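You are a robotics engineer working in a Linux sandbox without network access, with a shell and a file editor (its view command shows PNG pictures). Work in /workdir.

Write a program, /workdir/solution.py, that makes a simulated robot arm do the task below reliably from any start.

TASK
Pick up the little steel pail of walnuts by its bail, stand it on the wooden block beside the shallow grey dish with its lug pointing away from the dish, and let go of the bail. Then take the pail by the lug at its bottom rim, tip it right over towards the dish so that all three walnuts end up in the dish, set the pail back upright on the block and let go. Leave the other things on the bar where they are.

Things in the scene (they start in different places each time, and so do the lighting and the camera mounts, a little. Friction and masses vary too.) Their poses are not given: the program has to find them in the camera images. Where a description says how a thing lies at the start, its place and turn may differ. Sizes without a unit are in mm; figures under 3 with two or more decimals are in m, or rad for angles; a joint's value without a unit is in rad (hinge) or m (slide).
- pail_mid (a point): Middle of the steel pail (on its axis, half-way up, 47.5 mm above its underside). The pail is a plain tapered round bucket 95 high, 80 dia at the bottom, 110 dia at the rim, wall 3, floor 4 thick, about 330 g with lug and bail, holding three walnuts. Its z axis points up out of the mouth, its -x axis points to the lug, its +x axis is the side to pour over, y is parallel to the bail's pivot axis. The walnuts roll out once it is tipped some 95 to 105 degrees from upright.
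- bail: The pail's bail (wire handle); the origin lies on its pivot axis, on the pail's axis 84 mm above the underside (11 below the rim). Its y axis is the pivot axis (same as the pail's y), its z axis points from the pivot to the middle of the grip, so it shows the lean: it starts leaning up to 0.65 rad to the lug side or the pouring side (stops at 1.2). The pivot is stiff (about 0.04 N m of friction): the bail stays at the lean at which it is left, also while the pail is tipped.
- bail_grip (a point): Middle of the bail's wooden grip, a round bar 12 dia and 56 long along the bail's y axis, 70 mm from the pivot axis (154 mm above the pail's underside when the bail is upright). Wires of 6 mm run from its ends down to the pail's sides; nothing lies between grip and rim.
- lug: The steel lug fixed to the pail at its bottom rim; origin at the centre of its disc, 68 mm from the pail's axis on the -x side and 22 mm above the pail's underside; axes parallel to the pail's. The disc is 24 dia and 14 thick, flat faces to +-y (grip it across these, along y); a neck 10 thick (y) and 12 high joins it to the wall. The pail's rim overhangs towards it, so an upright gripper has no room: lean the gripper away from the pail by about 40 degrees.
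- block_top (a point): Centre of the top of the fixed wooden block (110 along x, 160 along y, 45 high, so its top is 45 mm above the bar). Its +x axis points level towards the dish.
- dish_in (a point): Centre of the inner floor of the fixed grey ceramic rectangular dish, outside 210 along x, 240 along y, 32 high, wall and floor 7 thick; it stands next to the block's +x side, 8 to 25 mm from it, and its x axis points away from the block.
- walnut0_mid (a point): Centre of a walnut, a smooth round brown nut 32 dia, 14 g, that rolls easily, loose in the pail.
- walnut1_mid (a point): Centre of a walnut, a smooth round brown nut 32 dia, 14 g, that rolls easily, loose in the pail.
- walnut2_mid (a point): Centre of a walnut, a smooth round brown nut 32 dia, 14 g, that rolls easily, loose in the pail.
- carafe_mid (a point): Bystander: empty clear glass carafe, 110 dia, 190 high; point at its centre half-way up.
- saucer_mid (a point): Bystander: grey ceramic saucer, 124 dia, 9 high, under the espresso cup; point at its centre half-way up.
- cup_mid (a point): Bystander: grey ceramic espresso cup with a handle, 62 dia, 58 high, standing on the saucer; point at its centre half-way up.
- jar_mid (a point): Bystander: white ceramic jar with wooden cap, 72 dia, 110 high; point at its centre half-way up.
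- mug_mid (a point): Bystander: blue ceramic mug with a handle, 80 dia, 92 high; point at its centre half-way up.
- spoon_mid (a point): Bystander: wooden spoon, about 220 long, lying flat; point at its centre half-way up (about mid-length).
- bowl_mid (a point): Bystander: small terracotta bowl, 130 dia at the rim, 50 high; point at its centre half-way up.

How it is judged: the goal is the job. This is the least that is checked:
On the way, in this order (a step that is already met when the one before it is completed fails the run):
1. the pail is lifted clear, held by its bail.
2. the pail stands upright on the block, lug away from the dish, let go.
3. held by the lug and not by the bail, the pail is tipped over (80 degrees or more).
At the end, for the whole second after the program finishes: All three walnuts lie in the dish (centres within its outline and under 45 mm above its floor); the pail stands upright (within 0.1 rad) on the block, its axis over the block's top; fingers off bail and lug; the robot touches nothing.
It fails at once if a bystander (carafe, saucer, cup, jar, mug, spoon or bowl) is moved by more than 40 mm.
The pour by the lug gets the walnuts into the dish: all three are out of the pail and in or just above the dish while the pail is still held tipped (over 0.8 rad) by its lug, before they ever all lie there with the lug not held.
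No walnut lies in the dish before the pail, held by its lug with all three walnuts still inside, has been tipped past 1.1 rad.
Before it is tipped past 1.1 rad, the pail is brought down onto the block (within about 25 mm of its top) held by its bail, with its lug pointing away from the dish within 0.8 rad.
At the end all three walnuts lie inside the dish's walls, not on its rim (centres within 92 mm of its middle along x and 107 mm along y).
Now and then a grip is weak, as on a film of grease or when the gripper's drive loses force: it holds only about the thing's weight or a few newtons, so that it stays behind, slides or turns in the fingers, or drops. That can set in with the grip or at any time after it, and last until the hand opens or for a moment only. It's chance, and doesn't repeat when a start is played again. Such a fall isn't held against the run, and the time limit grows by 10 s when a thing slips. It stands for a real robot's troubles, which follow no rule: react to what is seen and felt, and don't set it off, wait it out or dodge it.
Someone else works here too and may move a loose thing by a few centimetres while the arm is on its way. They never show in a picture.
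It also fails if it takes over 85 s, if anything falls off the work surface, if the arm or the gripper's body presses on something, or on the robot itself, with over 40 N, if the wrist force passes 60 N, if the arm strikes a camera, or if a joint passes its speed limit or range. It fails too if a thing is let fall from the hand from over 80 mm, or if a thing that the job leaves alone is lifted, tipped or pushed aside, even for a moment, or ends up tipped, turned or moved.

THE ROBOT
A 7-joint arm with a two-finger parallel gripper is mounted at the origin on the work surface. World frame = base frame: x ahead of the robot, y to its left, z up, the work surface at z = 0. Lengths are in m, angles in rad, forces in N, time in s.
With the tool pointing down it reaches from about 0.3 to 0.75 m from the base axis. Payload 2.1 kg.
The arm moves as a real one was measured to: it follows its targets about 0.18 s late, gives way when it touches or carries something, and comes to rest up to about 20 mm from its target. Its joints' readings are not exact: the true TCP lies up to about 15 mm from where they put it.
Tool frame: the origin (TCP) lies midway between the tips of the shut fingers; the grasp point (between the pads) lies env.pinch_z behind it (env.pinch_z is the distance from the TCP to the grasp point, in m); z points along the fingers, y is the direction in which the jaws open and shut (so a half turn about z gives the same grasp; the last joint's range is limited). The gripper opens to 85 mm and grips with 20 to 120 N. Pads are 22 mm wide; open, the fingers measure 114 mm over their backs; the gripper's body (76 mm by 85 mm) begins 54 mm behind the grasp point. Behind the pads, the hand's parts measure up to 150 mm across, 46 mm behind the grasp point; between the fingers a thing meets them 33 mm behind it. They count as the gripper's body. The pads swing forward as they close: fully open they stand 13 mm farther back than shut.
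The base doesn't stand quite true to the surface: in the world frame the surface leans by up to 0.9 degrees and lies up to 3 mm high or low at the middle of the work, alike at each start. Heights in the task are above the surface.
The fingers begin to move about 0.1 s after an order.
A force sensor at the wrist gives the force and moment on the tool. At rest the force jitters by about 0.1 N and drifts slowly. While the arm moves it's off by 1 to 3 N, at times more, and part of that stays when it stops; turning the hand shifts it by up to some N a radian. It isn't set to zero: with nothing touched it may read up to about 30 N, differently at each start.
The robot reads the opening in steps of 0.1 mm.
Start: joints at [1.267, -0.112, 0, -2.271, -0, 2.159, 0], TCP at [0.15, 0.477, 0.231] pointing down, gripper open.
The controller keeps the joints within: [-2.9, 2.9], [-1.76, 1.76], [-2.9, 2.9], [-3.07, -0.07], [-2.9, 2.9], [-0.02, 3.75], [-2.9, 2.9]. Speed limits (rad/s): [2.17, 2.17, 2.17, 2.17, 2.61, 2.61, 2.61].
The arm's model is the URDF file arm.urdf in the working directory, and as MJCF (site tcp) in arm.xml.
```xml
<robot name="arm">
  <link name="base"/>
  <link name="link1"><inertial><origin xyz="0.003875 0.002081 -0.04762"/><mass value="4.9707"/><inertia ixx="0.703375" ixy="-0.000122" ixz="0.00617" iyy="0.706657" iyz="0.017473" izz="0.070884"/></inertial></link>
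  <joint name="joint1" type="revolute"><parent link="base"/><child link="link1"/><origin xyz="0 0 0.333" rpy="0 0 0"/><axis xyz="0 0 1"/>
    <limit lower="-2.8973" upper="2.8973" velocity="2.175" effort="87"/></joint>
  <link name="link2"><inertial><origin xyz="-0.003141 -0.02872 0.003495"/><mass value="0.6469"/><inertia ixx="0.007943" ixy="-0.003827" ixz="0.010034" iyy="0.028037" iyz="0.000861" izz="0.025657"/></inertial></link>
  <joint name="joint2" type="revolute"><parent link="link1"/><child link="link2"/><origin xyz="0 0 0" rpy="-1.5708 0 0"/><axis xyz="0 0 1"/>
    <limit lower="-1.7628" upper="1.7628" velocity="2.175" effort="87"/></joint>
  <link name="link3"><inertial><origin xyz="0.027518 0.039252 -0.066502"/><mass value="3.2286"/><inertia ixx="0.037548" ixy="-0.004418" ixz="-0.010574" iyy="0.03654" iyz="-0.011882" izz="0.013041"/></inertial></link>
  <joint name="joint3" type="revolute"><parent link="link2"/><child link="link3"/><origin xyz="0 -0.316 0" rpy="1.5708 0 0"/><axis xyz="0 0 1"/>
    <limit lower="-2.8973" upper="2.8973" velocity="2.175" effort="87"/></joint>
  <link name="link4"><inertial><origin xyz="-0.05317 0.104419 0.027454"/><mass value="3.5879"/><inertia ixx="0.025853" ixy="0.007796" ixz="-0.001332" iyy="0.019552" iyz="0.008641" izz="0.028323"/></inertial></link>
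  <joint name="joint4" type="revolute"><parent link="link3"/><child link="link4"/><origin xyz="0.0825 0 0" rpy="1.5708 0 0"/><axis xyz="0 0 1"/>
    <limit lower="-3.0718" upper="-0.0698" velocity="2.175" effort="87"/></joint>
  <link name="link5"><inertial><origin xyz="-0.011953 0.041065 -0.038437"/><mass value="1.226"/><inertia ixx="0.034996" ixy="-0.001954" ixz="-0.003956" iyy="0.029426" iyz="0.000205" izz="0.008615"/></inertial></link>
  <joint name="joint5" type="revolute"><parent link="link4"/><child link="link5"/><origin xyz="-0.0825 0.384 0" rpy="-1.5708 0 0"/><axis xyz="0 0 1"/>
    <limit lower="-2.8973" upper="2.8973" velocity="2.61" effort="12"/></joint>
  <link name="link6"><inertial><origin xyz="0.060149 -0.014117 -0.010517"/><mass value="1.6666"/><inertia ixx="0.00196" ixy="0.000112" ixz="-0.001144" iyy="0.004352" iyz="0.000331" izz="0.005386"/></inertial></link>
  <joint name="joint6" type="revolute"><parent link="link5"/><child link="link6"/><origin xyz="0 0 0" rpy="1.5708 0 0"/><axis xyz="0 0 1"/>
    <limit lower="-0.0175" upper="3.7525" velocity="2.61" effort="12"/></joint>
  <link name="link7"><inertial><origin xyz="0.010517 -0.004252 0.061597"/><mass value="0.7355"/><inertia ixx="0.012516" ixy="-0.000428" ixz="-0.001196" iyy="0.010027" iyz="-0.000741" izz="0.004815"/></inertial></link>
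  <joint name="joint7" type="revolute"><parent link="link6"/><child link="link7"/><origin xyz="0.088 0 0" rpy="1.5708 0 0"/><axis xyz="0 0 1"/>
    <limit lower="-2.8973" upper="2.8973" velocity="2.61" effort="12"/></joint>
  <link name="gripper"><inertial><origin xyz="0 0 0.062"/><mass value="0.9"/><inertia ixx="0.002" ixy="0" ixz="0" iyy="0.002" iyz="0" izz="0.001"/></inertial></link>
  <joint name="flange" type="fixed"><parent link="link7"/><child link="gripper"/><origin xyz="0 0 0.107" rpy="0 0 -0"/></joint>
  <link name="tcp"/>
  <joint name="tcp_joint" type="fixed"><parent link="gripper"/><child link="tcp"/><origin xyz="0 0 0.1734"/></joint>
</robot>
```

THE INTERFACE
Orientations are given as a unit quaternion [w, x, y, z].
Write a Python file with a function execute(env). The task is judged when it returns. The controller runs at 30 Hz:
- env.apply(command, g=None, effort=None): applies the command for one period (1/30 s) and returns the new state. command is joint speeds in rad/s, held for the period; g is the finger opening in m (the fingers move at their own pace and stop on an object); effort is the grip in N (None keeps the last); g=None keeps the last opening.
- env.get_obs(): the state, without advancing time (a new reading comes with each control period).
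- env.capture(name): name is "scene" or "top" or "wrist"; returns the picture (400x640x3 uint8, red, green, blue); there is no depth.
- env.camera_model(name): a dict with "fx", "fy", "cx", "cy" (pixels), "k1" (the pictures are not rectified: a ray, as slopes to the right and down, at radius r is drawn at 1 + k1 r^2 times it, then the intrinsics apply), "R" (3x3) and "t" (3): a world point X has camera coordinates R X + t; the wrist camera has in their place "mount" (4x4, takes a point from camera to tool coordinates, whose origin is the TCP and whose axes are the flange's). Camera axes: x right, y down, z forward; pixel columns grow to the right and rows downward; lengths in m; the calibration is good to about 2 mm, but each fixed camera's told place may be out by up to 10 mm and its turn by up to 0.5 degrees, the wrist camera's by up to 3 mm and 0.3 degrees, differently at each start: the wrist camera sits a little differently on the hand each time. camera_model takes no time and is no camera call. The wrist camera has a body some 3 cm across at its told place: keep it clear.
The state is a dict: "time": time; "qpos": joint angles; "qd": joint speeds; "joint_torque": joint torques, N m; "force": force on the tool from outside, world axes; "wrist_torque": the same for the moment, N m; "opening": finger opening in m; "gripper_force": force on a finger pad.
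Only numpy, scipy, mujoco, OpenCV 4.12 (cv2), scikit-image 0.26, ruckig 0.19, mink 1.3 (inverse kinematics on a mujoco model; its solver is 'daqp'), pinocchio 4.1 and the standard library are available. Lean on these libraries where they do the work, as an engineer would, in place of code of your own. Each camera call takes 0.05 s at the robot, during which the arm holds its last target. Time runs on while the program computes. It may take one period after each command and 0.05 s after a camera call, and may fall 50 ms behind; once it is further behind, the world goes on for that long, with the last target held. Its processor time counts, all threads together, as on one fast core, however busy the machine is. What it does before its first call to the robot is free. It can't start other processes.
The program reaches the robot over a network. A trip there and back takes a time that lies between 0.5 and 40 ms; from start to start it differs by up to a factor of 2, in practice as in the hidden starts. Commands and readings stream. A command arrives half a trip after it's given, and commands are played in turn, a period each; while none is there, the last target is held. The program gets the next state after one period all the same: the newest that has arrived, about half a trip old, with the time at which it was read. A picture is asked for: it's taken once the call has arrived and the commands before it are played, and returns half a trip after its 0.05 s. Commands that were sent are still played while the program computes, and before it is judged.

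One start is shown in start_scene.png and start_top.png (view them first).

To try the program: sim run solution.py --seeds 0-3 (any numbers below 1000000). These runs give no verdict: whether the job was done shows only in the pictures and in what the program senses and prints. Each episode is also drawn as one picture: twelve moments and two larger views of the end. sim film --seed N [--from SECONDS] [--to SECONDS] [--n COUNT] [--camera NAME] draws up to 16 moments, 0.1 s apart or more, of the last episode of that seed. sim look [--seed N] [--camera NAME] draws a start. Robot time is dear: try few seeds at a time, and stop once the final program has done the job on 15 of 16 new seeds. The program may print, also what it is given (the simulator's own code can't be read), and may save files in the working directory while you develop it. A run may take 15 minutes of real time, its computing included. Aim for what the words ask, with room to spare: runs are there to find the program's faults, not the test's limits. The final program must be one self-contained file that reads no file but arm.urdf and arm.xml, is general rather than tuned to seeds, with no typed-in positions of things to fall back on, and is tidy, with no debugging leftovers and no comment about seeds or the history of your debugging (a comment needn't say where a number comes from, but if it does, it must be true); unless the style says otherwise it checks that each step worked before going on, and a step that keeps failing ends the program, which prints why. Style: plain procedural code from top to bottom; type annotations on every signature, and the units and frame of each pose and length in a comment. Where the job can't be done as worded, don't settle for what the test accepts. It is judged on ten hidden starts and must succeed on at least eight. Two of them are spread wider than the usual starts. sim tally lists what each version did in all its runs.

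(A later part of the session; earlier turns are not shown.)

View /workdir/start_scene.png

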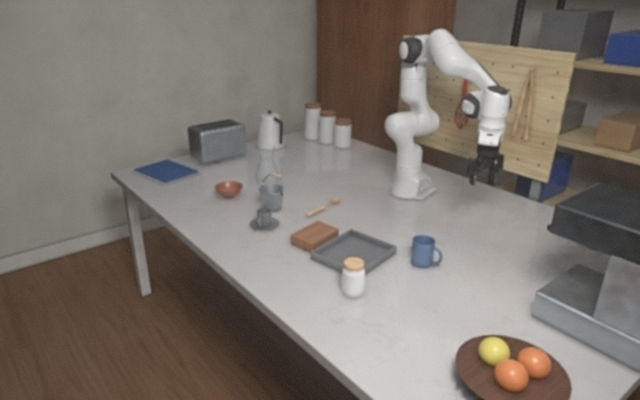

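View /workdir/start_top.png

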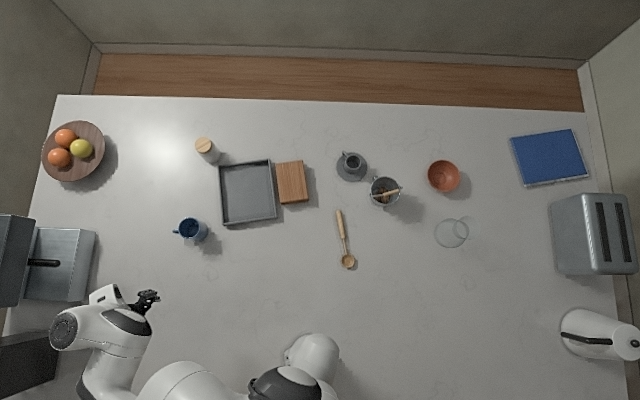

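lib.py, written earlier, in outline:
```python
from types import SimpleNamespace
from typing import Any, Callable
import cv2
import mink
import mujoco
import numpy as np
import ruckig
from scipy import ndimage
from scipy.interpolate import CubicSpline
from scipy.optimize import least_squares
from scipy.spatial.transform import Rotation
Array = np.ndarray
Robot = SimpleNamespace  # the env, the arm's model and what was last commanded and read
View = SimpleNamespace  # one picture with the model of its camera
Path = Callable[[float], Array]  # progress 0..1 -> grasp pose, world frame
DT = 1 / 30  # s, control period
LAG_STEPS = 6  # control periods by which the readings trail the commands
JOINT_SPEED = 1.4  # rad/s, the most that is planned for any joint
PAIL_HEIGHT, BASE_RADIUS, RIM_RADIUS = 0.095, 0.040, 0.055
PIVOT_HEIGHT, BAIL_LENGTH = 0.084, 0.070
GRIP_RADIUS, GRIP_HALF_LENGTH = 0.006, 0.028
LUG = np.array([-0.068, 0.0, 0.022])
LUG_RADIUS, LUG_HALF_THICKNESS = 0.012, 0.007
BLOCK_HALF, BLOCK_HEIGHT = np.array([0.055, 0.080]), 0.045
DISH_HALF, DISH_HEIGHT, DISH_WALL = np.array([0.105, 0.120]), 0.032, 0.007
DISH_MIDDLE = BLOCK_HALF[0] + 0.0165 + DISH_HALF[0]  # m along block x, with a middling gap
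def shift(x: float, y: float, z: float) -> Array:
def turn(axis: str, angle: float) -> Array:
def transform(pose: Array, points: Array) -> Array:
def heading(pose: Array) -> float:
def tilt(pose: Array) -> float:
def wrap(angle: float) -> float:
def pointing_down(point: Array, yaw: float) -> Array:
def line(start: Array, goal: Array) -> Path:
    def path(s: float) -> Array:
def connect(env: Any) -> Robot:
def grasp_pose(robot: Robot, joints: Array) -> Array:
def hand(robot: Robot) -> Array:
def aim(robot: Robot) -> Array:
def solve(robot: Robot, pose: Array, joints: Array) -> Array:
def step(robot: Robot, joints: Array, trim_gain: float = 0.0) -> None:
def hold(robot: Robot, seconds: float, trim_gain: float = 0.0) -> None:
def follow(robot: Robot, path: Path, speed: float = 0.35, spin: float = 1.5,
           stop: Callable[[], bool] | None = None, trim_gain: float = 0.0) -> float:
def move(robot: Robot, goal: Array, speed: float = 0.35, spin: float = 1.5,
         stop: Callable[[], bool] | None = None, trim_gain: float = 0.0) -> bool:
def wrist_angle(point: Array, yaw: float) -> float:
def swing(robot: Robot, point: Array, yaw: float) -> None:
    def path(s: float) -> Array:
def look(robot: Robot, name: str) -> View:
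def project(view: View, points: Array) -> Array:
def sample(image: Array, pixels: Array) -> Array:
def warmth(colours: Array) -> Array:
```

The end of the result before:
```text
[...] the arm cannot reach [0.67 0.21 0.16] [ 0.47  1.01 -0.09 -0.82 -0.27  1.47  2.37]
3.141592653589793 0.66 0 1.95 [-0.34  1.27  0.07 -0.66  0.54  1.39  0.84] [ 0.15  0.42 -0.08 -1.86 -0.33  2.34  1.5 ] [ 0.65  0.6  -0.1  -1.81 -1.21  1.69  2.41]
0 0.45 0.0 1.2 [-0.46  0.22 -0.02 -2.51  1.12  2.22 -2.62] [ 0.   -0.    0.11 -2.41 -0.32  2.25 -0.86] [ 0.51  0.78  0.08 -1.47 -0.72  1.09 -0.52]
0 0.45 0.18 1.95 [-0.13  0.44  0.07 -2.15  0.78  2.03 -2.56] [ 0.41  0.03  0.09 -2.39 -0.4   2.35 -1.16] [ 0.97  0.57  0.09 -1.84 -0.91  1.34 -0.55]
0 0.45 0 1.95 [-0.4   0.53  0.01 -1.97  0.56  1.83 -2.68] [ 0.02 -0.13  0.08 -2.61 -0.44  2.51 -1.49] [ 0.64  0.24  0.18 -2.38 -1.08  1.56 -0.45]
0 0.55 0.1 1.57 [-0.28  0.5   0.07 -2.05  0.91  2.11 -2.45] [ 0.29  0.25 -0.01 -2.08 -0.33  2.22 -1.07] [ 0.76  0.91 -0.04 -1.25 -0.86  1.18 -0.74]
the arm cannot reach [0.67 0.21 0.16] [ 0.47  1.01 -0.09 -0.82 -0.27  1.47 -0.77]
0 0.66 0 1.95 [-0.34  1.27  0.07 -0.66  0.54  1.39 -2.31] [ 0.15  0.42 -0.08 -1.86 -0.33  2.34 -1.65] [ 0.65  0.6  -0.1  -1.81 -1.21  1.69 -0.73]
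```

```bash
cd /workdir; cat > p1.txt <<'E'
import pickle,time
def execute(env):
    r=connect(env); log=[]
    ap=env.apply
    class E:
        def __getattr__(s,k): return getattr(env,k)
        def apply(s,*a,**k):
            o=ap(*a,**k); log.append((o,r.wanted[-1],r.target)); return o
    r.env=E()
    top=look(r,'top'); sc=look(r,'scene'); b=spot_block(top); p=spot_pail(top,0)[0]
    V=[top,sc]
    def shot(t=.6,g=0):
        hold(r,t,g); V.append(look(r,'wrist')); print(round(r.state['time'],2),((hand(r)-aim(r))[:3,3]*1e3).round(1))
    y=heading(b)+np.pi
    swing(r,transform(b,np.array([0.06,0,.16])),y); shot()
    swing(r,p+[0,0,.25],y); shot()
    swing(r,p+[0,-.10,.25],y); shot()
    swing(r,p+[0,0,.22],0); shot()
    r.env.apply(np.zeros(7),g=.04)
    swing(r,p+[0,0,.2],0); shot(1.5,3)
    r.env.apply(np.zeros(7),g=.0); shot(1)
    f=f'/workdir/data/s_{time.time_ns()}.pkl'; pickle.dump((V,b,p,log),open(f,'wb')); print(f)
E
cat lib.py p1.txt > probe1.py; sim run probe1.py --seeds 0-3 > o.txt; sim run probe1.py --seeds 6 >> o.txt; cat o.txt;  grep -E "^seed|pkl" o.txt | paste - - | awk '{gsub(":","",$2); system("mv "$NF" data/w_"$2".pkl")}'
python -c "
import pickle,cv2,numpy as np
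R=[]
for s in (0,1,3,6):
    V=pickle.load(open(f'data/w_{s}.pkl','rb'))[0]; R.append(np.hstack([V[i].picture for i in ((2,3,6) if s in(0,3) else (4,5,7))]))
cv2.imwrite('m.png',np.vstack(R)[...,::-1])"
```

View /workdir/m.png

```text
seed 0: ran (14.06 s, 0.46 s of it while the program computed)
  peaks (forces smoothed over 0.04 s; joint_speed as a share of its limit): {'wrist_N': 3.06, 'joint_speed': 0.53}
  printed:
    block score 1.695967
    pail scores [0.86 0.76 0.64]
    3.78 [-7.4 -4.4 -1.8]
    5.62 [ 1.3 -2.  -7.1]
    6.98 [-2.9  0.2 -3.1]
    9.42 [ 4.6  0.  -3.7]
    11.58 [-0.1 -0.4 -1.2]
    12.68 [-0.1 -0.4 -1.2]
    /workdir/data/s_1799188277850690069.pkl
seed 1: ran (14.05 s, 0.51 s of it while the program computed)
  peaks (forces smoothed over 0.04 s; joint_speed as a share of its limit): {'wrist_N': 3.01, 'joint_speed': 0.51}
  printed:
    block score 1.7968383
    pail scores [1.01 0.8  0.63]
    3.41 [-4.5 -6.5 -2.1]
    5.84 [ 0.1 -3.9 -6.8]
    7.28 [-2.5  0.7 -2.7]
    9.35 [ 4.4 -0.7 -3.6]
    11.52 [-0.1 -0.3 -1.3]
    12.62 [-0.1 -0.3 -1.3]
    /workdir/data/s_1799188277534625573.pkl
seed 2: ran (13.87 s, 0.47 s of it while the program computed)
  peaks (forces smoothed over 0.04 s; joint_speed as a share of its limit): {'wrist_N': 2.88, 'joint_speed': 0.52}
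  printed:
    block score 1.6999067
    pail scores [1.   0.72 0.59]
    3.7 [ 1.4  0.8 -3.1]
    5.5 [ 6.  -2.3 -4.7]
    6.87 [-3.8  1.7 -3.7]
    9.2 [ 1.6 -2.8 -3.8]
    11.4 [-0.6  0.2 -0.5]
    12.5 [-0.6  0.2 -0.5]
    /workdir/data/s_1799188278323245707.pkl
seed 3: ran (13.82 s, 0.47 s of it while the program computed)
  peaks (forces smoothed over 0.04 s; joint_speed as a share of its limit): {'wrist_N': 2.9, 'joint_speed': 0.52}
  printed:
    block score 1.6346698
    pail scores [0.92 0.76 0.63]
    3.52 [-6.6 -5.3 -1.8]
    5.62 [-4.2  0.5 -2.3]
    7.05 [-2.6  0.6 -2.7]
    9.18 [ 4.5 -0.6 -3.6]
    11.35 [-0.1 -0.3 -1.3]
    12.45 [-0.1 -0.3 -1.3]
    /workdir/data/s_1799188279168512352.pkl
seed 0 drawn, picture: /workdir/pics/film_16_0.png
seed 1 drawn, picture: /workdir/pics/film_16_1.png
seed 2 drawn, picture: /workdir/pics/film_16_2.png
seed 3 drawn, picture: /workdir/pics/film_16_3.png
4 run
seed 6: ran (13.84 s, 0.45 s of it while the program computed)
  peaks (forces smoothed over 0.04 s; joint_speed as a share of its limit): {'wrist_N': 3.0, 'joint_speed': 0.52}
  printed:
    block score 1.7683189
    pail scores [0.82 0.81 0.65]
    3.58 [-6.2 -5.6 -1.9]
    5.58 [-4.4 -0.2 -2.4]
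    6.96 [-2.8  0.2 -3. ]
    9.19 [ 4.7  0.1 -3.6]
    11.36 [-0.1 -0.4 -1.3]
    12.47 [-0.1 -0.4 -1.3]
    /workdir/data/s_1799188292369195694.pkl
seed 6 drawn, picture: /workdir/pics/film_17_6.png
1 run
Traceback (most recent call last):
  File "<string>", line 5, in <module>
    V=pickle.load(open(f'data/w_{s}.pkl','rb'))[0]; R.append(np.hstack([V[i].picture for i in ((2,3,6) if s in(0,3) else (4,5,7))]))
      ~~~~~~~~~~~^^^^^^^^^^^^^^^^^^^^^^^^^^^^^^
_pickle.UnpicklingError: A load persistent id instruction was encountered, but no persistent_load function was specified.
```

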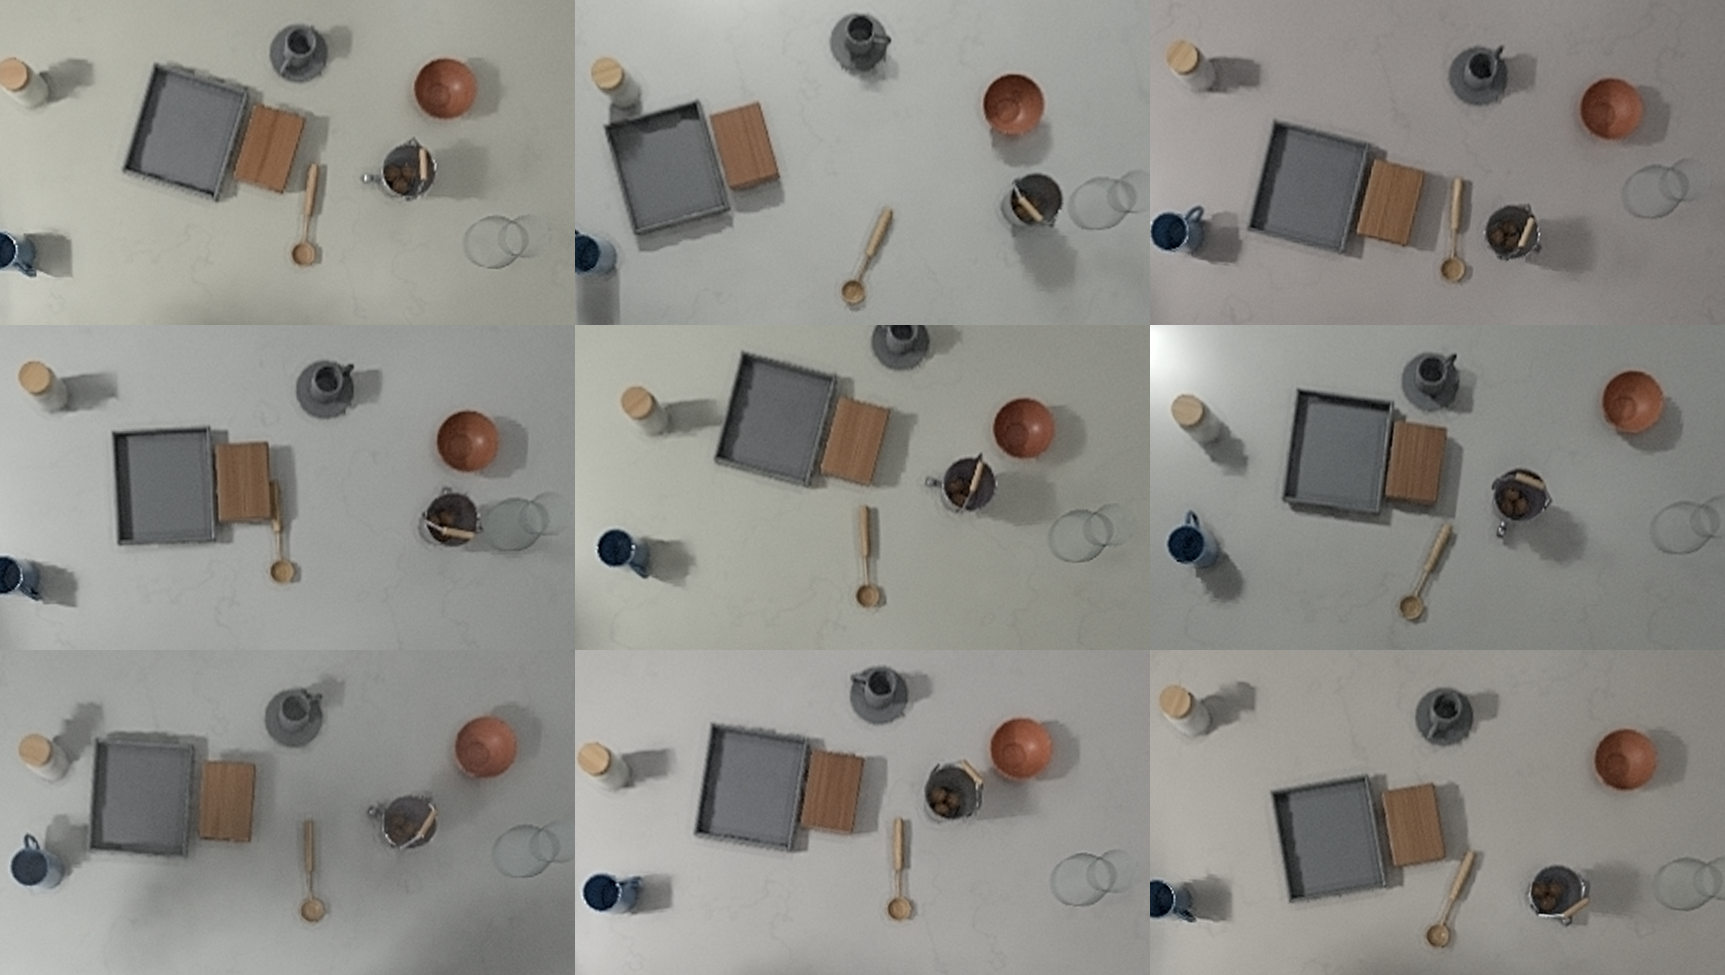

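```bash
cd /workdir; rm data/w_0.pkl data/w_2.pkl; mv data/s_1799188292369195694.pkl data/w_6.pkl; ls data
cat > run.py <<'E'
import subprocess,sys,re,os
o=subprocess.run(['sim','run',sys.argv[1],'--seeds',sys.argv[2]],capture_output=True,text=True); s=None
for l in (o.stdout+o.stderr).splitlines():
    m=re.match(r'seed (\d+):',l)
    if m: s=m[1]
    m=re.match(r'\s*(/workdir/data/s_\d+.pkl)',l)
    if m: os.rename(m[1],f'data/{sys.argv[3]}_{s}.pkl')
    else: print(l)
E
python -c "
import pickle,cv2,numpy as np
R=[]
for s in (1,3,6):
    V=pickle.load(open(f'data/w_{s}.pkl','rb'))[0]; R.append(np.vstack([V[i].picture for i in (2,3,4,7 if s==1 else 6)]))
cv2.imwrite('m.png',np.hstack(R)[...,::-1].astype('u1'))"
```

View /workdir/m.png

```text
start_0.pkl
start_1.pkl
start_2.pkl
start_3.pkl
start_4.pkl
start_5.pkl
start_6.pkl
start_7.pkl
start_8.pkl
start_9.pkl
w_1.pkl
w_3.pkl
w_6.pkl
mv: cannot stat 'data/s_1799188292369195694.pkl': No such file or directory
Traceback (most recent call last):
  File "<string>", line 5, in <module>
    V=pickle.load(open(f'data/w_{s}.pkl','rb'))[0]; R.append(np.vstack([V[i].picture for i in (2,3,4,7 if s==1 else 6)]))
      ~~~~~~~~~~~^^^^^^^^^^^^^^^^^^^^^^^^^^^^^^
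_pickle.UnpicklingError: A load persistent id instruction was encountered, but no persistent_load function was specified.
```

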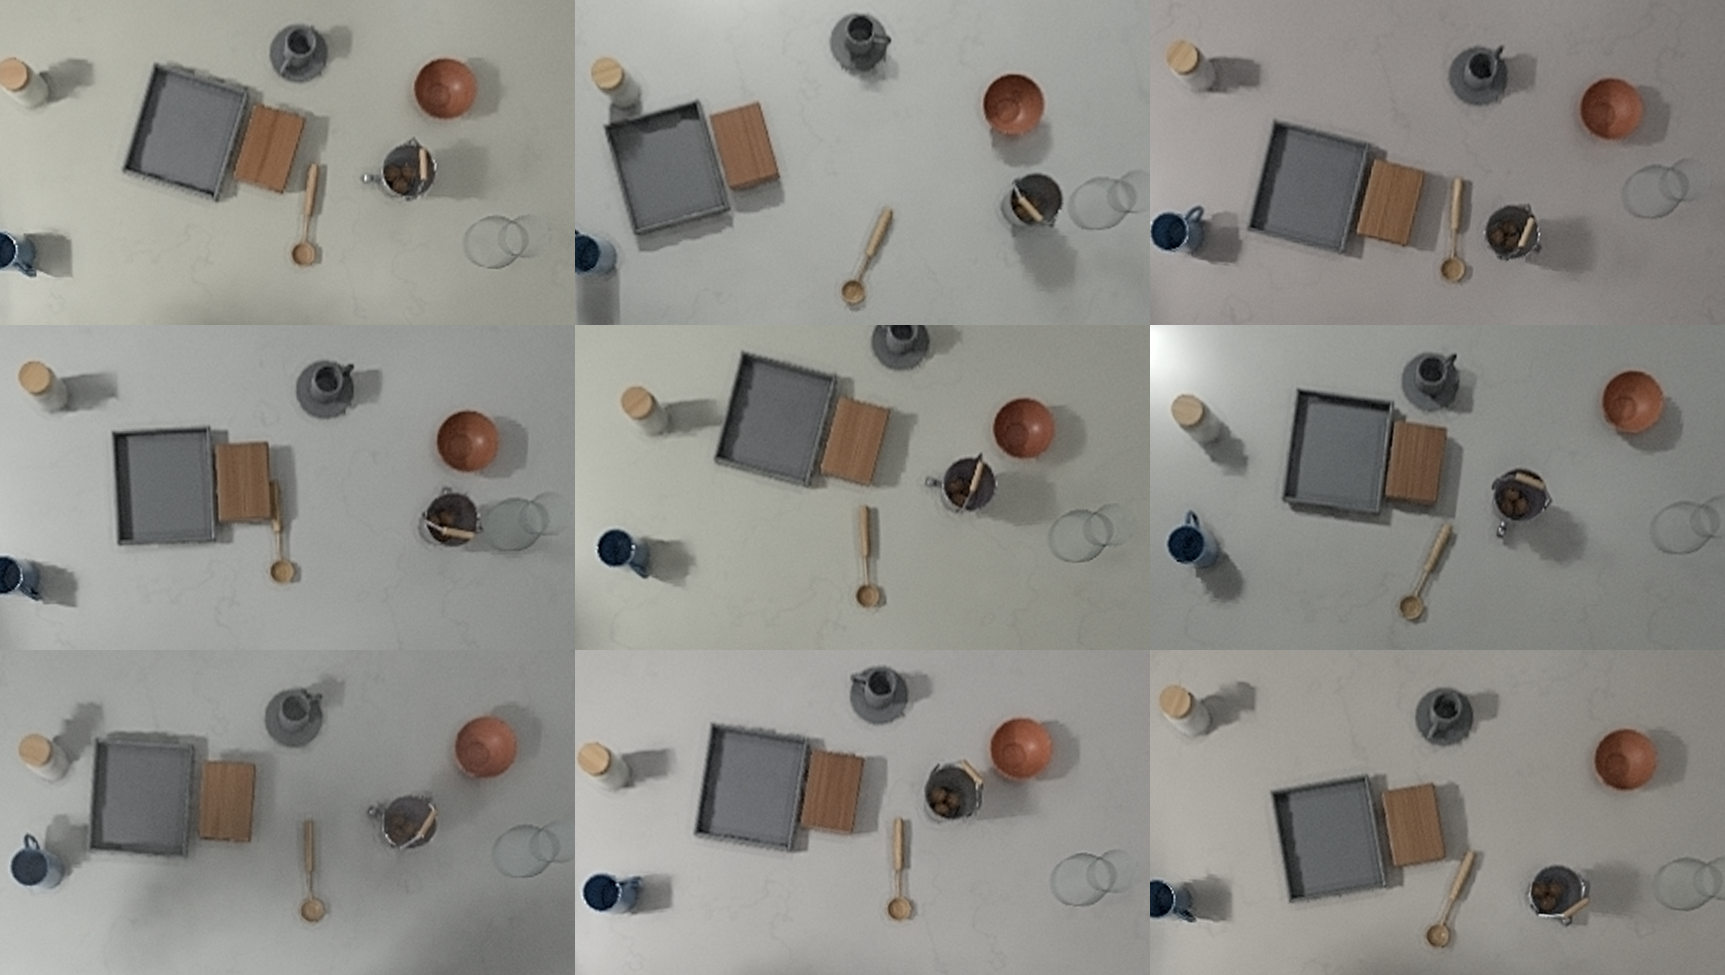

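```bash
cd /workdir; python run.py probe1.py 6-7 w >/dev/null
python -c "
import pickle,cv2,numpy as np
R=[]
for s in (1,3,6):
    V=pickle.load(open(f'data/w_{s}.pkl','rb'))[0]; R.append(np.vstack([V[i].picture for i in (2,3,4,7 if s==1 else 6)]))
cv2.imwrite('m.png',np.hstack(R)[...,::-1].astype('u1'))"
```

View /workdir/m.png

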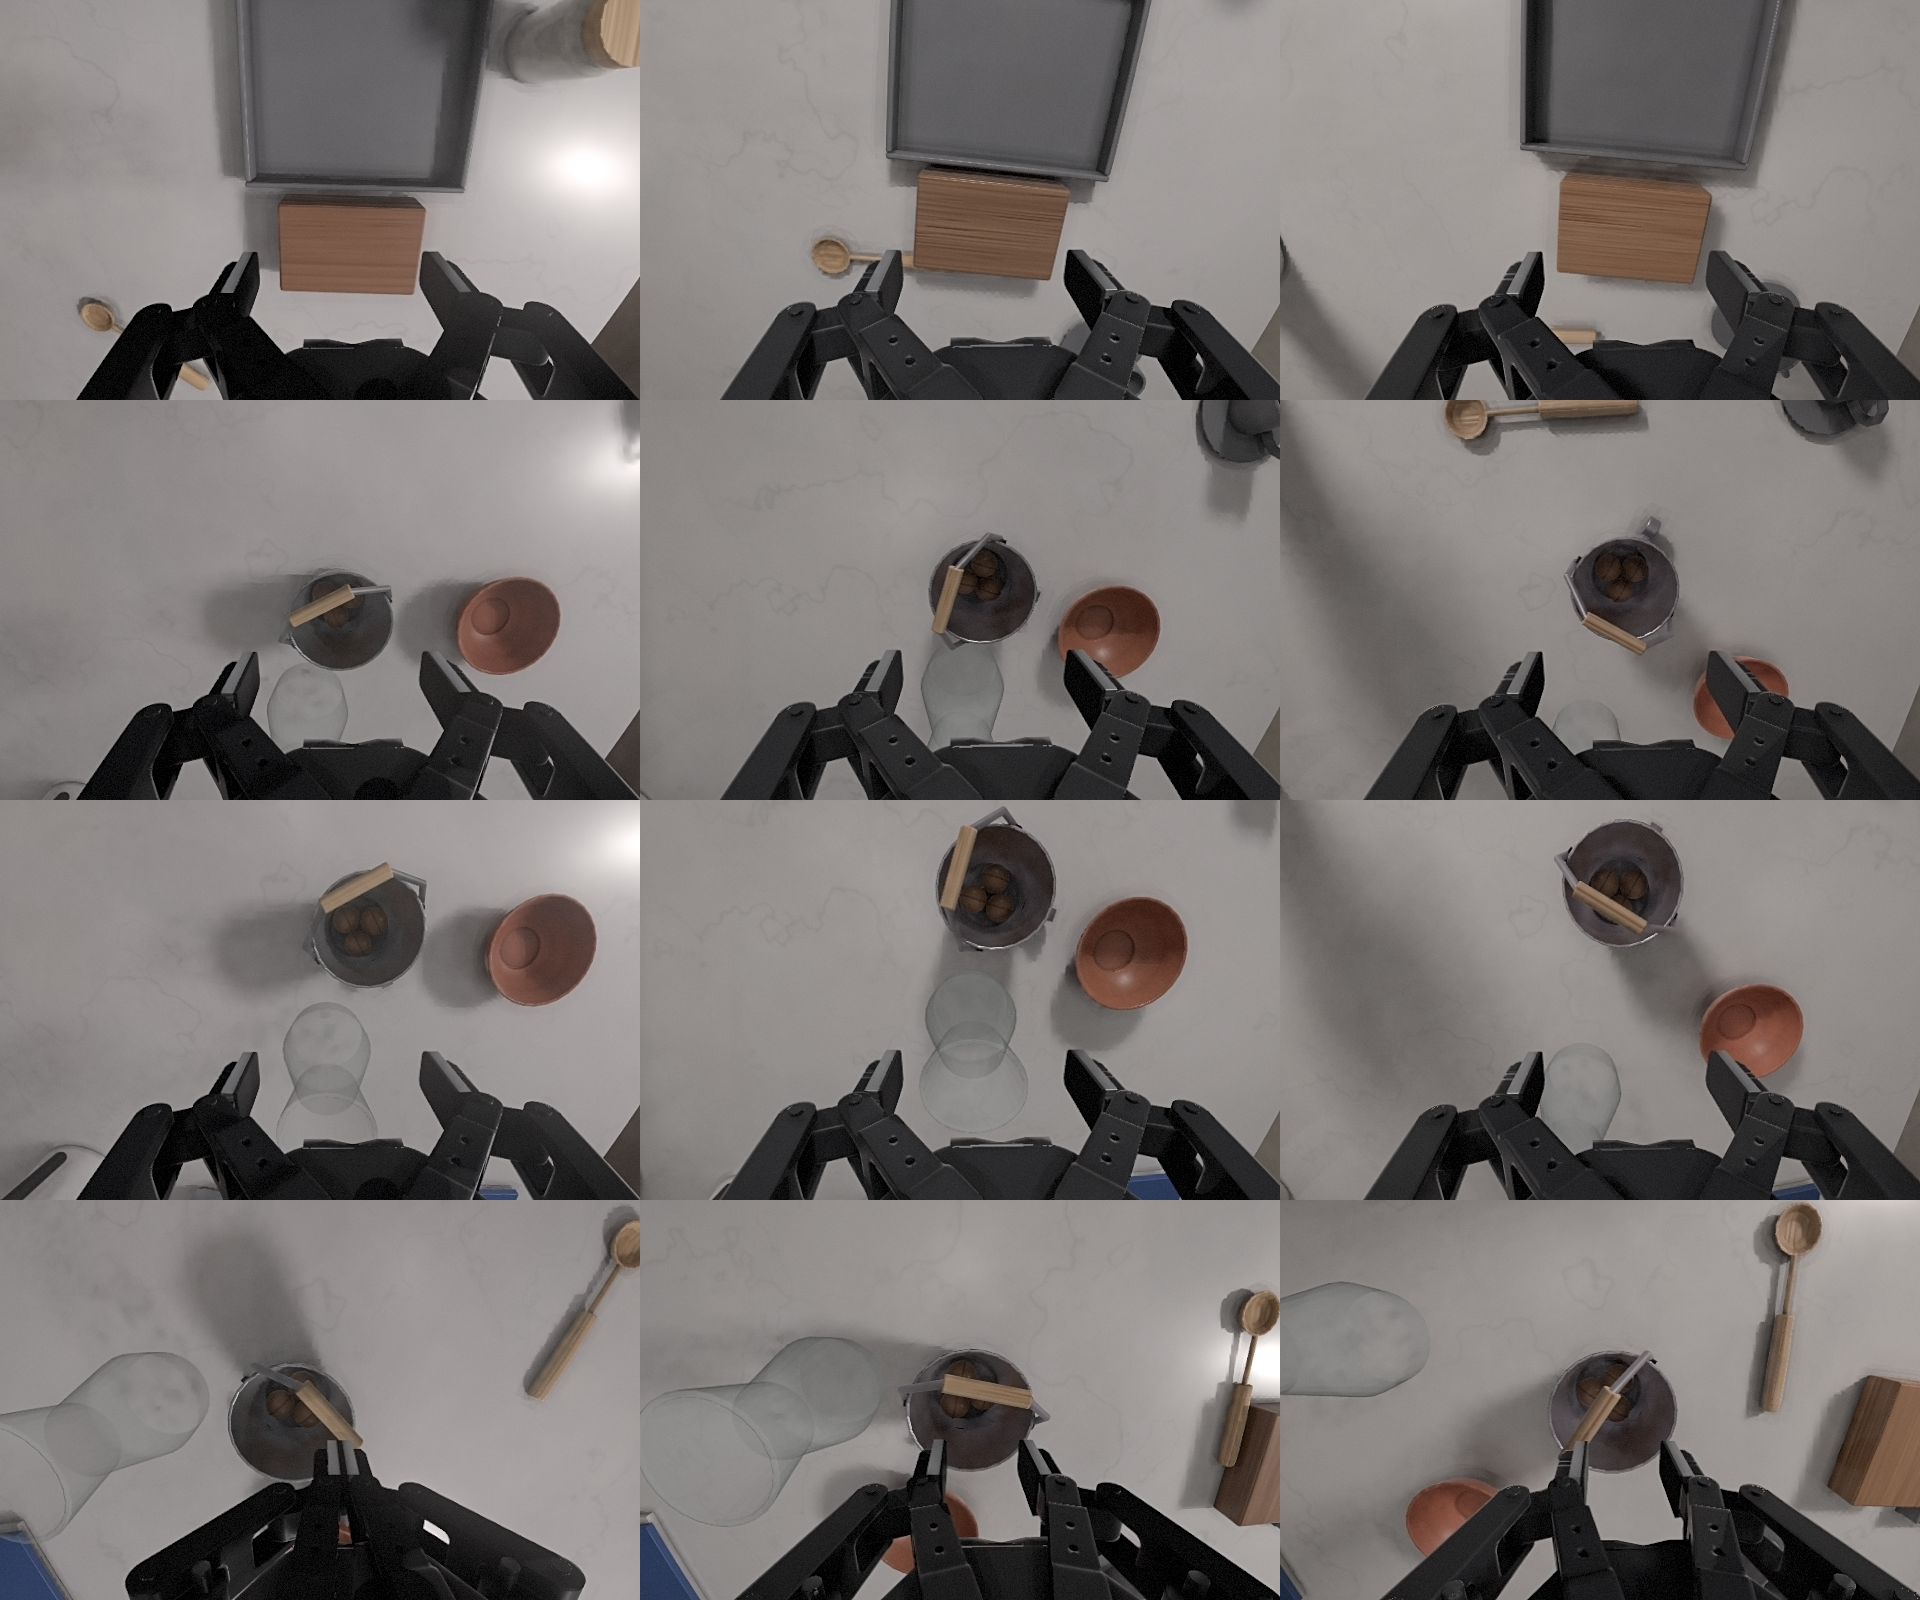

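```bash
cd /workdir; python -c "
import pickle,cv2,numpy as np
from lib import *
R=[]
for s in (1,6,7):
    V,b,p,log=pickle.load(open(f'data/w_{s}.pkl','rb')); r=[]
    for i in (3,4,5):
        c=project(V[i],p+[0,0,.095]); r.append(cv2.resize(cv2.getRectSubPix(V[i].picture.astype('u1'),(200,170),tuple(c.round()+.5)),None,fx=3,fy=3,interpolation=cv2.INTER_CUBIC))
    R.append(np.hstack(r))
cv2.imwrite('m.png',np.vstack(R)[...,::-1].astype('u1'))
np.set_printoptions(precision=1,suppress=True,linewidth=200)
for k in range(6,len(log),6):
    o,w,t=log[k]; print(round(o['time'],2),(w-log[k-1][1])*30,(o['qpos']-log[k-6][1])*1e3,o['force']-log[0][0]['force'],100*(o['wrist_torque']-log[0][0]['wrist_torque']),round(o['opening']*1e3,1),round(o['gripper_force']))
"
```

View /workdir/m.png

```text
0.81 [-0.2  0.  -0.   0.  -0.   0.   0.4] [ 0.1  0.  -0.1  0.   0.  -0.  -0.1] [-0.2 -0.2 -0. ] [1.3 2.4 0.1] 85.4 0
1.01 [-0.5  0.1 -0.1  0.1 -0.  -0.   0.8] [ 0.9 -2.9  0.2 -2.6  0.6 -3.6  5.1] [-2.1 -1.2 -0.1] [ 5.5 18.4  2.1] 85.4 0
1.21 [-0.5  0.1 -0.1  0.1 -0.  -0.   0.9] [ -1.3 -15.1  -0.5 -18.9   2.2   0.9  -3.9] [ 1.6 -1.  -0.7] [ 0.6  7.6 -1.6] 85.4 0
1.41 [-0.5  0.1 -0.1  0.1  0.  -0.   0.9] [ -7.  -18.1  -4.1 -24.2   3.1   4.7 -21.9] [ 1.1 -1.8 -2. ] [-2.5 -4.3 -4.1] 85.4 0
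1.61 [-0.5  0.1 -0.1  0.1  0.  -0.   0.9] [ -8.1 -16.3  -4.9 -24.1   2.6   7.1 -24.4] [-0.1 -3.3  0.1] [-3.4 -0.1 -6.2] 85.4 0
1.81 [-0.5  0.1 -0.1  0.1  0.   0.   0.9] [ -6.9 -16.   -4.3 -24.5   0.6   8.1 -22.7] [ 0.5 -5.8  1.1] [-2.7  3.9 -8.4] 85.4 0
2.01 [-0.5  0.2 -0.1  0.1  0.   0.   0.9] [ -6.8 -16.2  -4.3 -24.6  -3.    6.8 -21.6] [ 1.4 -4.6 -0.6] [-3.9  5.6 -9.7] 85.4 0
2.21 [-0.5  0.2 -0.1  0.1  0.   0.   0.8] [ -6.9 -16.5  -4.2 -24.5  -8.2   4.9 -19.9] [-2.6 -3.4 -1.1] [ -2.    6.9 -11.6] 85.4 0
2.41 [-0.5  0.2 -0.1  0.1  0.1  0.1  0.8] [ -6.7 -16.7  -4.  -25.1 -15.4   4.9 -17.3] [-1.6 -1.5  0.1] [  0.    7.4 -11.4] 85.4 0
2.61 [-0.5  0.2 -0.1  0.1  0.1  0.1  0.7] [ -6.6 -16.8  -3.8 -25.8 -20.    5.1 -15.5] [-2.8 -4.4  1.5] [  2.1   8.6 -10. ] 85.4 0
2.81 [-0.2  0.1 -0.   0.   0.   0.   0.3] [ -4.5 -17.3  -3.6 -26.5 -20.3   4.4 -26. ] [-3.7 -5.2 -1.2] [ -9.6   6.  -11.3] 85.4 0
3.01 [0. 0. 0. 0. 0. 0. 0.] [ -4.2 -15.3  -3.8 -25.5 -18.9   2.6 -37.8] [-4.2 -6.1 -0.3] [-17.3   8.6 -10.7] 85.4 0
3.21 [0. 0. 0. 0. 0. 0. 0.] [ -1.7 -13.4  -2.7 -23.2 -17.6   1.6 -21.8] [-4.3 -3.7  0.1] [  3.9  12.1 -11.8] 85.4 0
3.41 [0. 0. 0. 0. 0. 0. 0.] [  0.  -13.4  -2.5 -21.7 -17.3   1.6 -15.3] [-4.7 -3.4  0.4] [  5.   10.5 -10.4] 85.4 0
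3.67 [-0. -0.  0.  0. -0. -0. -0.] [  0.  -13.4  -2.5 -21.7 -17.2   1.6 -14.6] [-4.6 -3.6  0. ] [  4.5  11.4 -11.3] 85.4 0
3.87 [-0.4 -0.1  0.   0.2 -0.  -0.2 -0.3] [  0.  -13.4  -2.5 -21.2 -17.2   1.7 -14.5] [-4.9 -3.1 -0.1] [ 5.5 14.7 -9.1] 85.4 0
4.07 [-0.8  0.  -0.   0.3 -0.  -0.3 -0.8] [  7.3  -7.6  -3.5 -22.1 -14.8  20.2  10.2] [-4.2  0.4 -2. ] [37.6 15.4 -9.2] 85.4 0
4.27 [-0.8  0.1 -0.   0.2  0.  -0.1 -0.8] [  7.   -1.8  -4.9 -23.4 -11.6  32.6  17.1] [-3.1 -1.5 -0.9] [20.6  3.8 -8.7] 85.4 0
4.47 [-0.4  0.1  0.   0.1  0.  -0.  -0.4] [ -7.1 -15.9  -6.6 -29.  -14.5  31.5   9.7] [-2.8 -4.5 -0.7] [-15.6  10.7  -9.2] 85.4 0
4.67 [-0.  0.  0.  0.  0. -0. -0.] [ -8.7 -22.6  -7.8 -36.3 -18.5  32.2  14.2] [-6.1 -6.6 -0.2] [-28.4  25.4 -12.6] 85.4 0
4.87 [0. 0. 0. 0. 0. 0. 0.] [ -1.3 -19.5  -6.3 -37.3 -19.5  33.6  21.4] [-5.2 -3.6 -0.2] [ -0.4  17.5 -10.8] 85.4 0
5.07 [0. 0. 0. 0. 0. 0. 0.] [  3.1 -17.9  -0.8 -35.7 -19.5  33.2  21.4] [-4.9 -3.2 -0.1] [  7.4  14.8 -10.4] 85.4 0
5.27 [0. 0. 0. 0. 0. 0. 0.] [  3.6 -17.9  -0.4 -35.1 -19.5  32.7  21.4] [-4.7 -3.5  0.5] [  3.1  16.4 -11.3] 85.4 0
5.53 [-0.3  0.2  0.1  0.2  0.  -0.1 -0.2] [  3.6 -17.9  -0.4 -35.1 -19.5  32.7  21.4] [-5.  -3.6  0.5] [  3.9  16.5 -11.4] 85.4 0
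5.73 [-0.6  0.4  0.2  0.6  0.  -0.2 -0.4] [  8.8 -19.9  -4.4 -35.1 -20.6  31.7  24.7] [-4.9 -1.1  0.4] [27.7 14.2 -8.8] 85.4 0
5.93 [-0.2  0.1  0.   0.2  0.  -0.1 -0.1] [ 21.5 -37.9 -13.7 -56.9 -25.   37.7  30. ] [-5.4 -4.5 -1.6] [ 4.7 13.6 -9.5] 85.4 0
6.13 [0. 0. 0. 0. 0. 0. 0.] [ 14.4 -32.3 -19.6 -57.8 -20.3  41.7  22.9] [-5.6 -5.5  0.1] [-20.8  20.4 -11.4] 85.4 0
6.33 [0. 0. 0. 0. 0. 0. 0.] [  9.1 -16.3 -12.5 -39.4 -19.2  36.4  20.2] [-4.8 -3.4  0.2] [  3.1  12.2 -11. ] 85.4 0
6.53 [0. 0. 0. 0. 0. 0. 0.] [  9.1 -15.9  -4.9 -35.3 -19.2  33.4  20.2] [-4.9 -3.3  0.3] [  4.6  12.1 -10.2] 85.4 0
6.79 [ 0. -0.  0. -0. -0.  0. -0.] [  9.1 -15.9  -4.8 -34.7 -19.2  32.8  20.2] [-4.7 -3.5  0.2] [  2.7  15.4 -10.8] 85.4 0
6.99 [ 0.  -0.1  0.1 -0.1 -0.   0.  -0.7] [  9.1 -15.8  -4.7 -34.5 -19.2  32.7  17.9] [-4.9 -3.9  0.4] [  1.7  15.9 -11.6] 85.4 0
7.19 [ 0.  -0.1  0.1 -0.2 -0.1  0.1 -1.3] [  8.8  -8.   -5.1 -23.4 -14.6  28.9   1.4] [-4.7 -4.3  0.4] [ -1.5  19.  -12.8] 85.4 0
7.39 [ 0.  -0.1  0.1 -0.2 -0.1  0.1 -1.3] [ 7.3 15.3 -5.7  9.4 -2.7 17.   6.4] [-3.6 -4.2 -1.1] [ -4.4  12.3 -12. ] 85.4 0
7.59 [ 0.  -0.1  0.1 -0.2 -0.   0.1 -1.3] [ 5.  29.8 -4.3 29.5  9.   0.7 11.4] [-2.5 -3.9  0.5] [ -6.5  11.5 -13.1] 85.4 0
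7.79 [ 0.  -0.1  0.1 -0.2 -0.   0.2 -1.3] [  3.8  30.7  -3.7  35.7  15.8 -14.2  10.2] [-1.3 -4.5 -0.3] [-10.2  12.7 -13.3] 85.4 0
7.99 [ 0.  -0.   0.1 -0.2 -0.   0.1 -0.9] [  3.6  29.6  -3.2  35.2  17.  -15.2  11.3] [-1.8 -4.8  2.2] [-10.9   9.8 -11.2] 85.4 0
8.19 [ 0.  -0.   0.  -0.  -0.   0.  -0.1] [  4.   29.7  -3.7  34.2  17.4 -15.3  30.8] [-1.1 -3.  -0.6] [-7.3  8.4 -7.9] 85.4 0
8.39 [0. 0. 0. 0. 0. 0. 0.] [  4.   28.   -3.4  29.7  16.  -14.3  33.8] [-0.9 -3.1 -0.7] [-10.1   7.1  -7.6] 85.4 0
8.59 [0. 0. 0. 0. 0. 0. 0.] [  3.9  25.1  -3.4  26.7  14.8 -13.5  20.4] [-0.3 -3.5  0.3] [-13.3   7.6  -9.3] 85.4 0
8.79 [0. 0. 0. 0. 0. 0. 0.] [  3.9  23.4  -3.4  26.2  14.6 -13.5  18. ] [-0.5 -3.5  0.1] [-11.8   7.4  -9.5] 85.4 0
9.06 [-0. -0.  0. -0. -0.  0.  0.] [  3.9  23.4  -3.4  25.9  14.5 -13.5  17.7] [-0.4 -3.7 -0.1] [-12.3   7.1  -8.5] 85.4 0
9.26 [-0.   0.   0.  -0.  -0.   0.1  0. ] [  3.9  23.4  -3.4  25.8  14.5 -13.5  17.7] [-0.4 -3.8 -0.3] [-13.4   8.7  -9.2] 60.3 0
9.46 [-0.   0.1  0.  -0.1 -0.   0.1  0. ] [ 6.2 21.3 -5.7 21.8 14.9 -9.8 17.3] [-0.6 -4.   0.1] [-12.7   5.3  -8.9] 40.0 0
9.66 [0. 0. 0. 0. 0. 0. 0.] [  8.2   3.1  -7.8  12.8  14.6 -17.1  17.1] [-0.7 -3.1 -0.1] [-11.8  10.1  -9.3] 40.0 0
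9.86 [0. 0. 0. 0. 0. 0. 0.] [ 8.3  2.6 -7.3  2.3  8.7 -5.7 11.9] [-0.3 -3.1  0.1] [-11.3   9.2  -9.5] 40.0 0
10.06 [0. 0. 0. 0. 0. 0. 0.] [ 8.3  2.6 -6.4  0.2  2.3  0.4  4.7] [-0.4 -3.2  0. ] [-10.    7.9  -9.6] 40.0 0
10.26 [0. 0. 0. 0. 0. 0. 0.] [ 7.4  2.6 -5.2  0.2 -0.6  2.5  0.2] [-0.6 -3.2 -0.4] [-9.5  8.5 -7.6] 40.0 0
10.46 [0. 0. 0. 0. 0. 0. 0.] [ 3.1  2.6 -2.2  0.2 -1.1  2.6 -1.6] [-0.4 -3.6 -0.1] [-9.6  8.1 -7.8] 40.0 0
10.66 [0. 0. 0. 0. 0. 0. 0.] [-0.4  2.6  0.   0.2 -1.1  2.6 -1.8] [-0.5 -3.4  0. ] [-8.6  9.  -8.4] 40.0 0
10.86 [0. 0. 0. 0. 0. 0. 0.] [-1.3  2.6  0.8  0.2 -1.1  2.6 -1.8] [-0.5 -3.5  0.2] [-11.3   8.2  -9.1] 40.0 0
11.06 [0. 0. 0. 0. 0. 0. 0.] [-1.3  2.6  1.1  0.2 -1.1  2.6 -1.8] [-0.5 -3.3 -0. ] [-8.6  7.6 -8.4] 40.0 0
11.32 [0. 0. 0. 0. 0. 0. 0.] [-1.3  2.6  1.2  0.2 -1.1  2.6 -1.8] [-0.4 -3.6 -0.1] [-9.   7.4 -7.5] 27.9 0
11.52 [0. 0. 0. 0. 0. 0. 0.] [-1.3  2.6  1.2  0.2 -1.1  2.6 -1.8] [-0.5 -3.3 -0.1] [ -9.9   7.8 -10.1] 0.3 0
11.72 [0. 0. 0. 0. 0. 0. 0.] [-1.3  2.6  1.2  0.2 -1.1  2.6 -1.8] [-0.1 -3.7  0.2] [-10.6   7.7  -9.2] 0.0 0
11.92 [0. 0. 0. 0. 0. 0. 0.] [-1.3  2.6  1.2  0.2 -1.1  2.6 -1.8] [-0.2 -3.4  0. ] [-10.7   7.7  -9.1] 0.0 0
12.12 [0. 0. 0. 0. 0. 0. 0.] [-1.4  2.6  1.2  0.2 -1.1  2.6 -1.8] [-0.4 -3.4  0.1] [-10.4   8.5  -9.1] 0.0 0
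```

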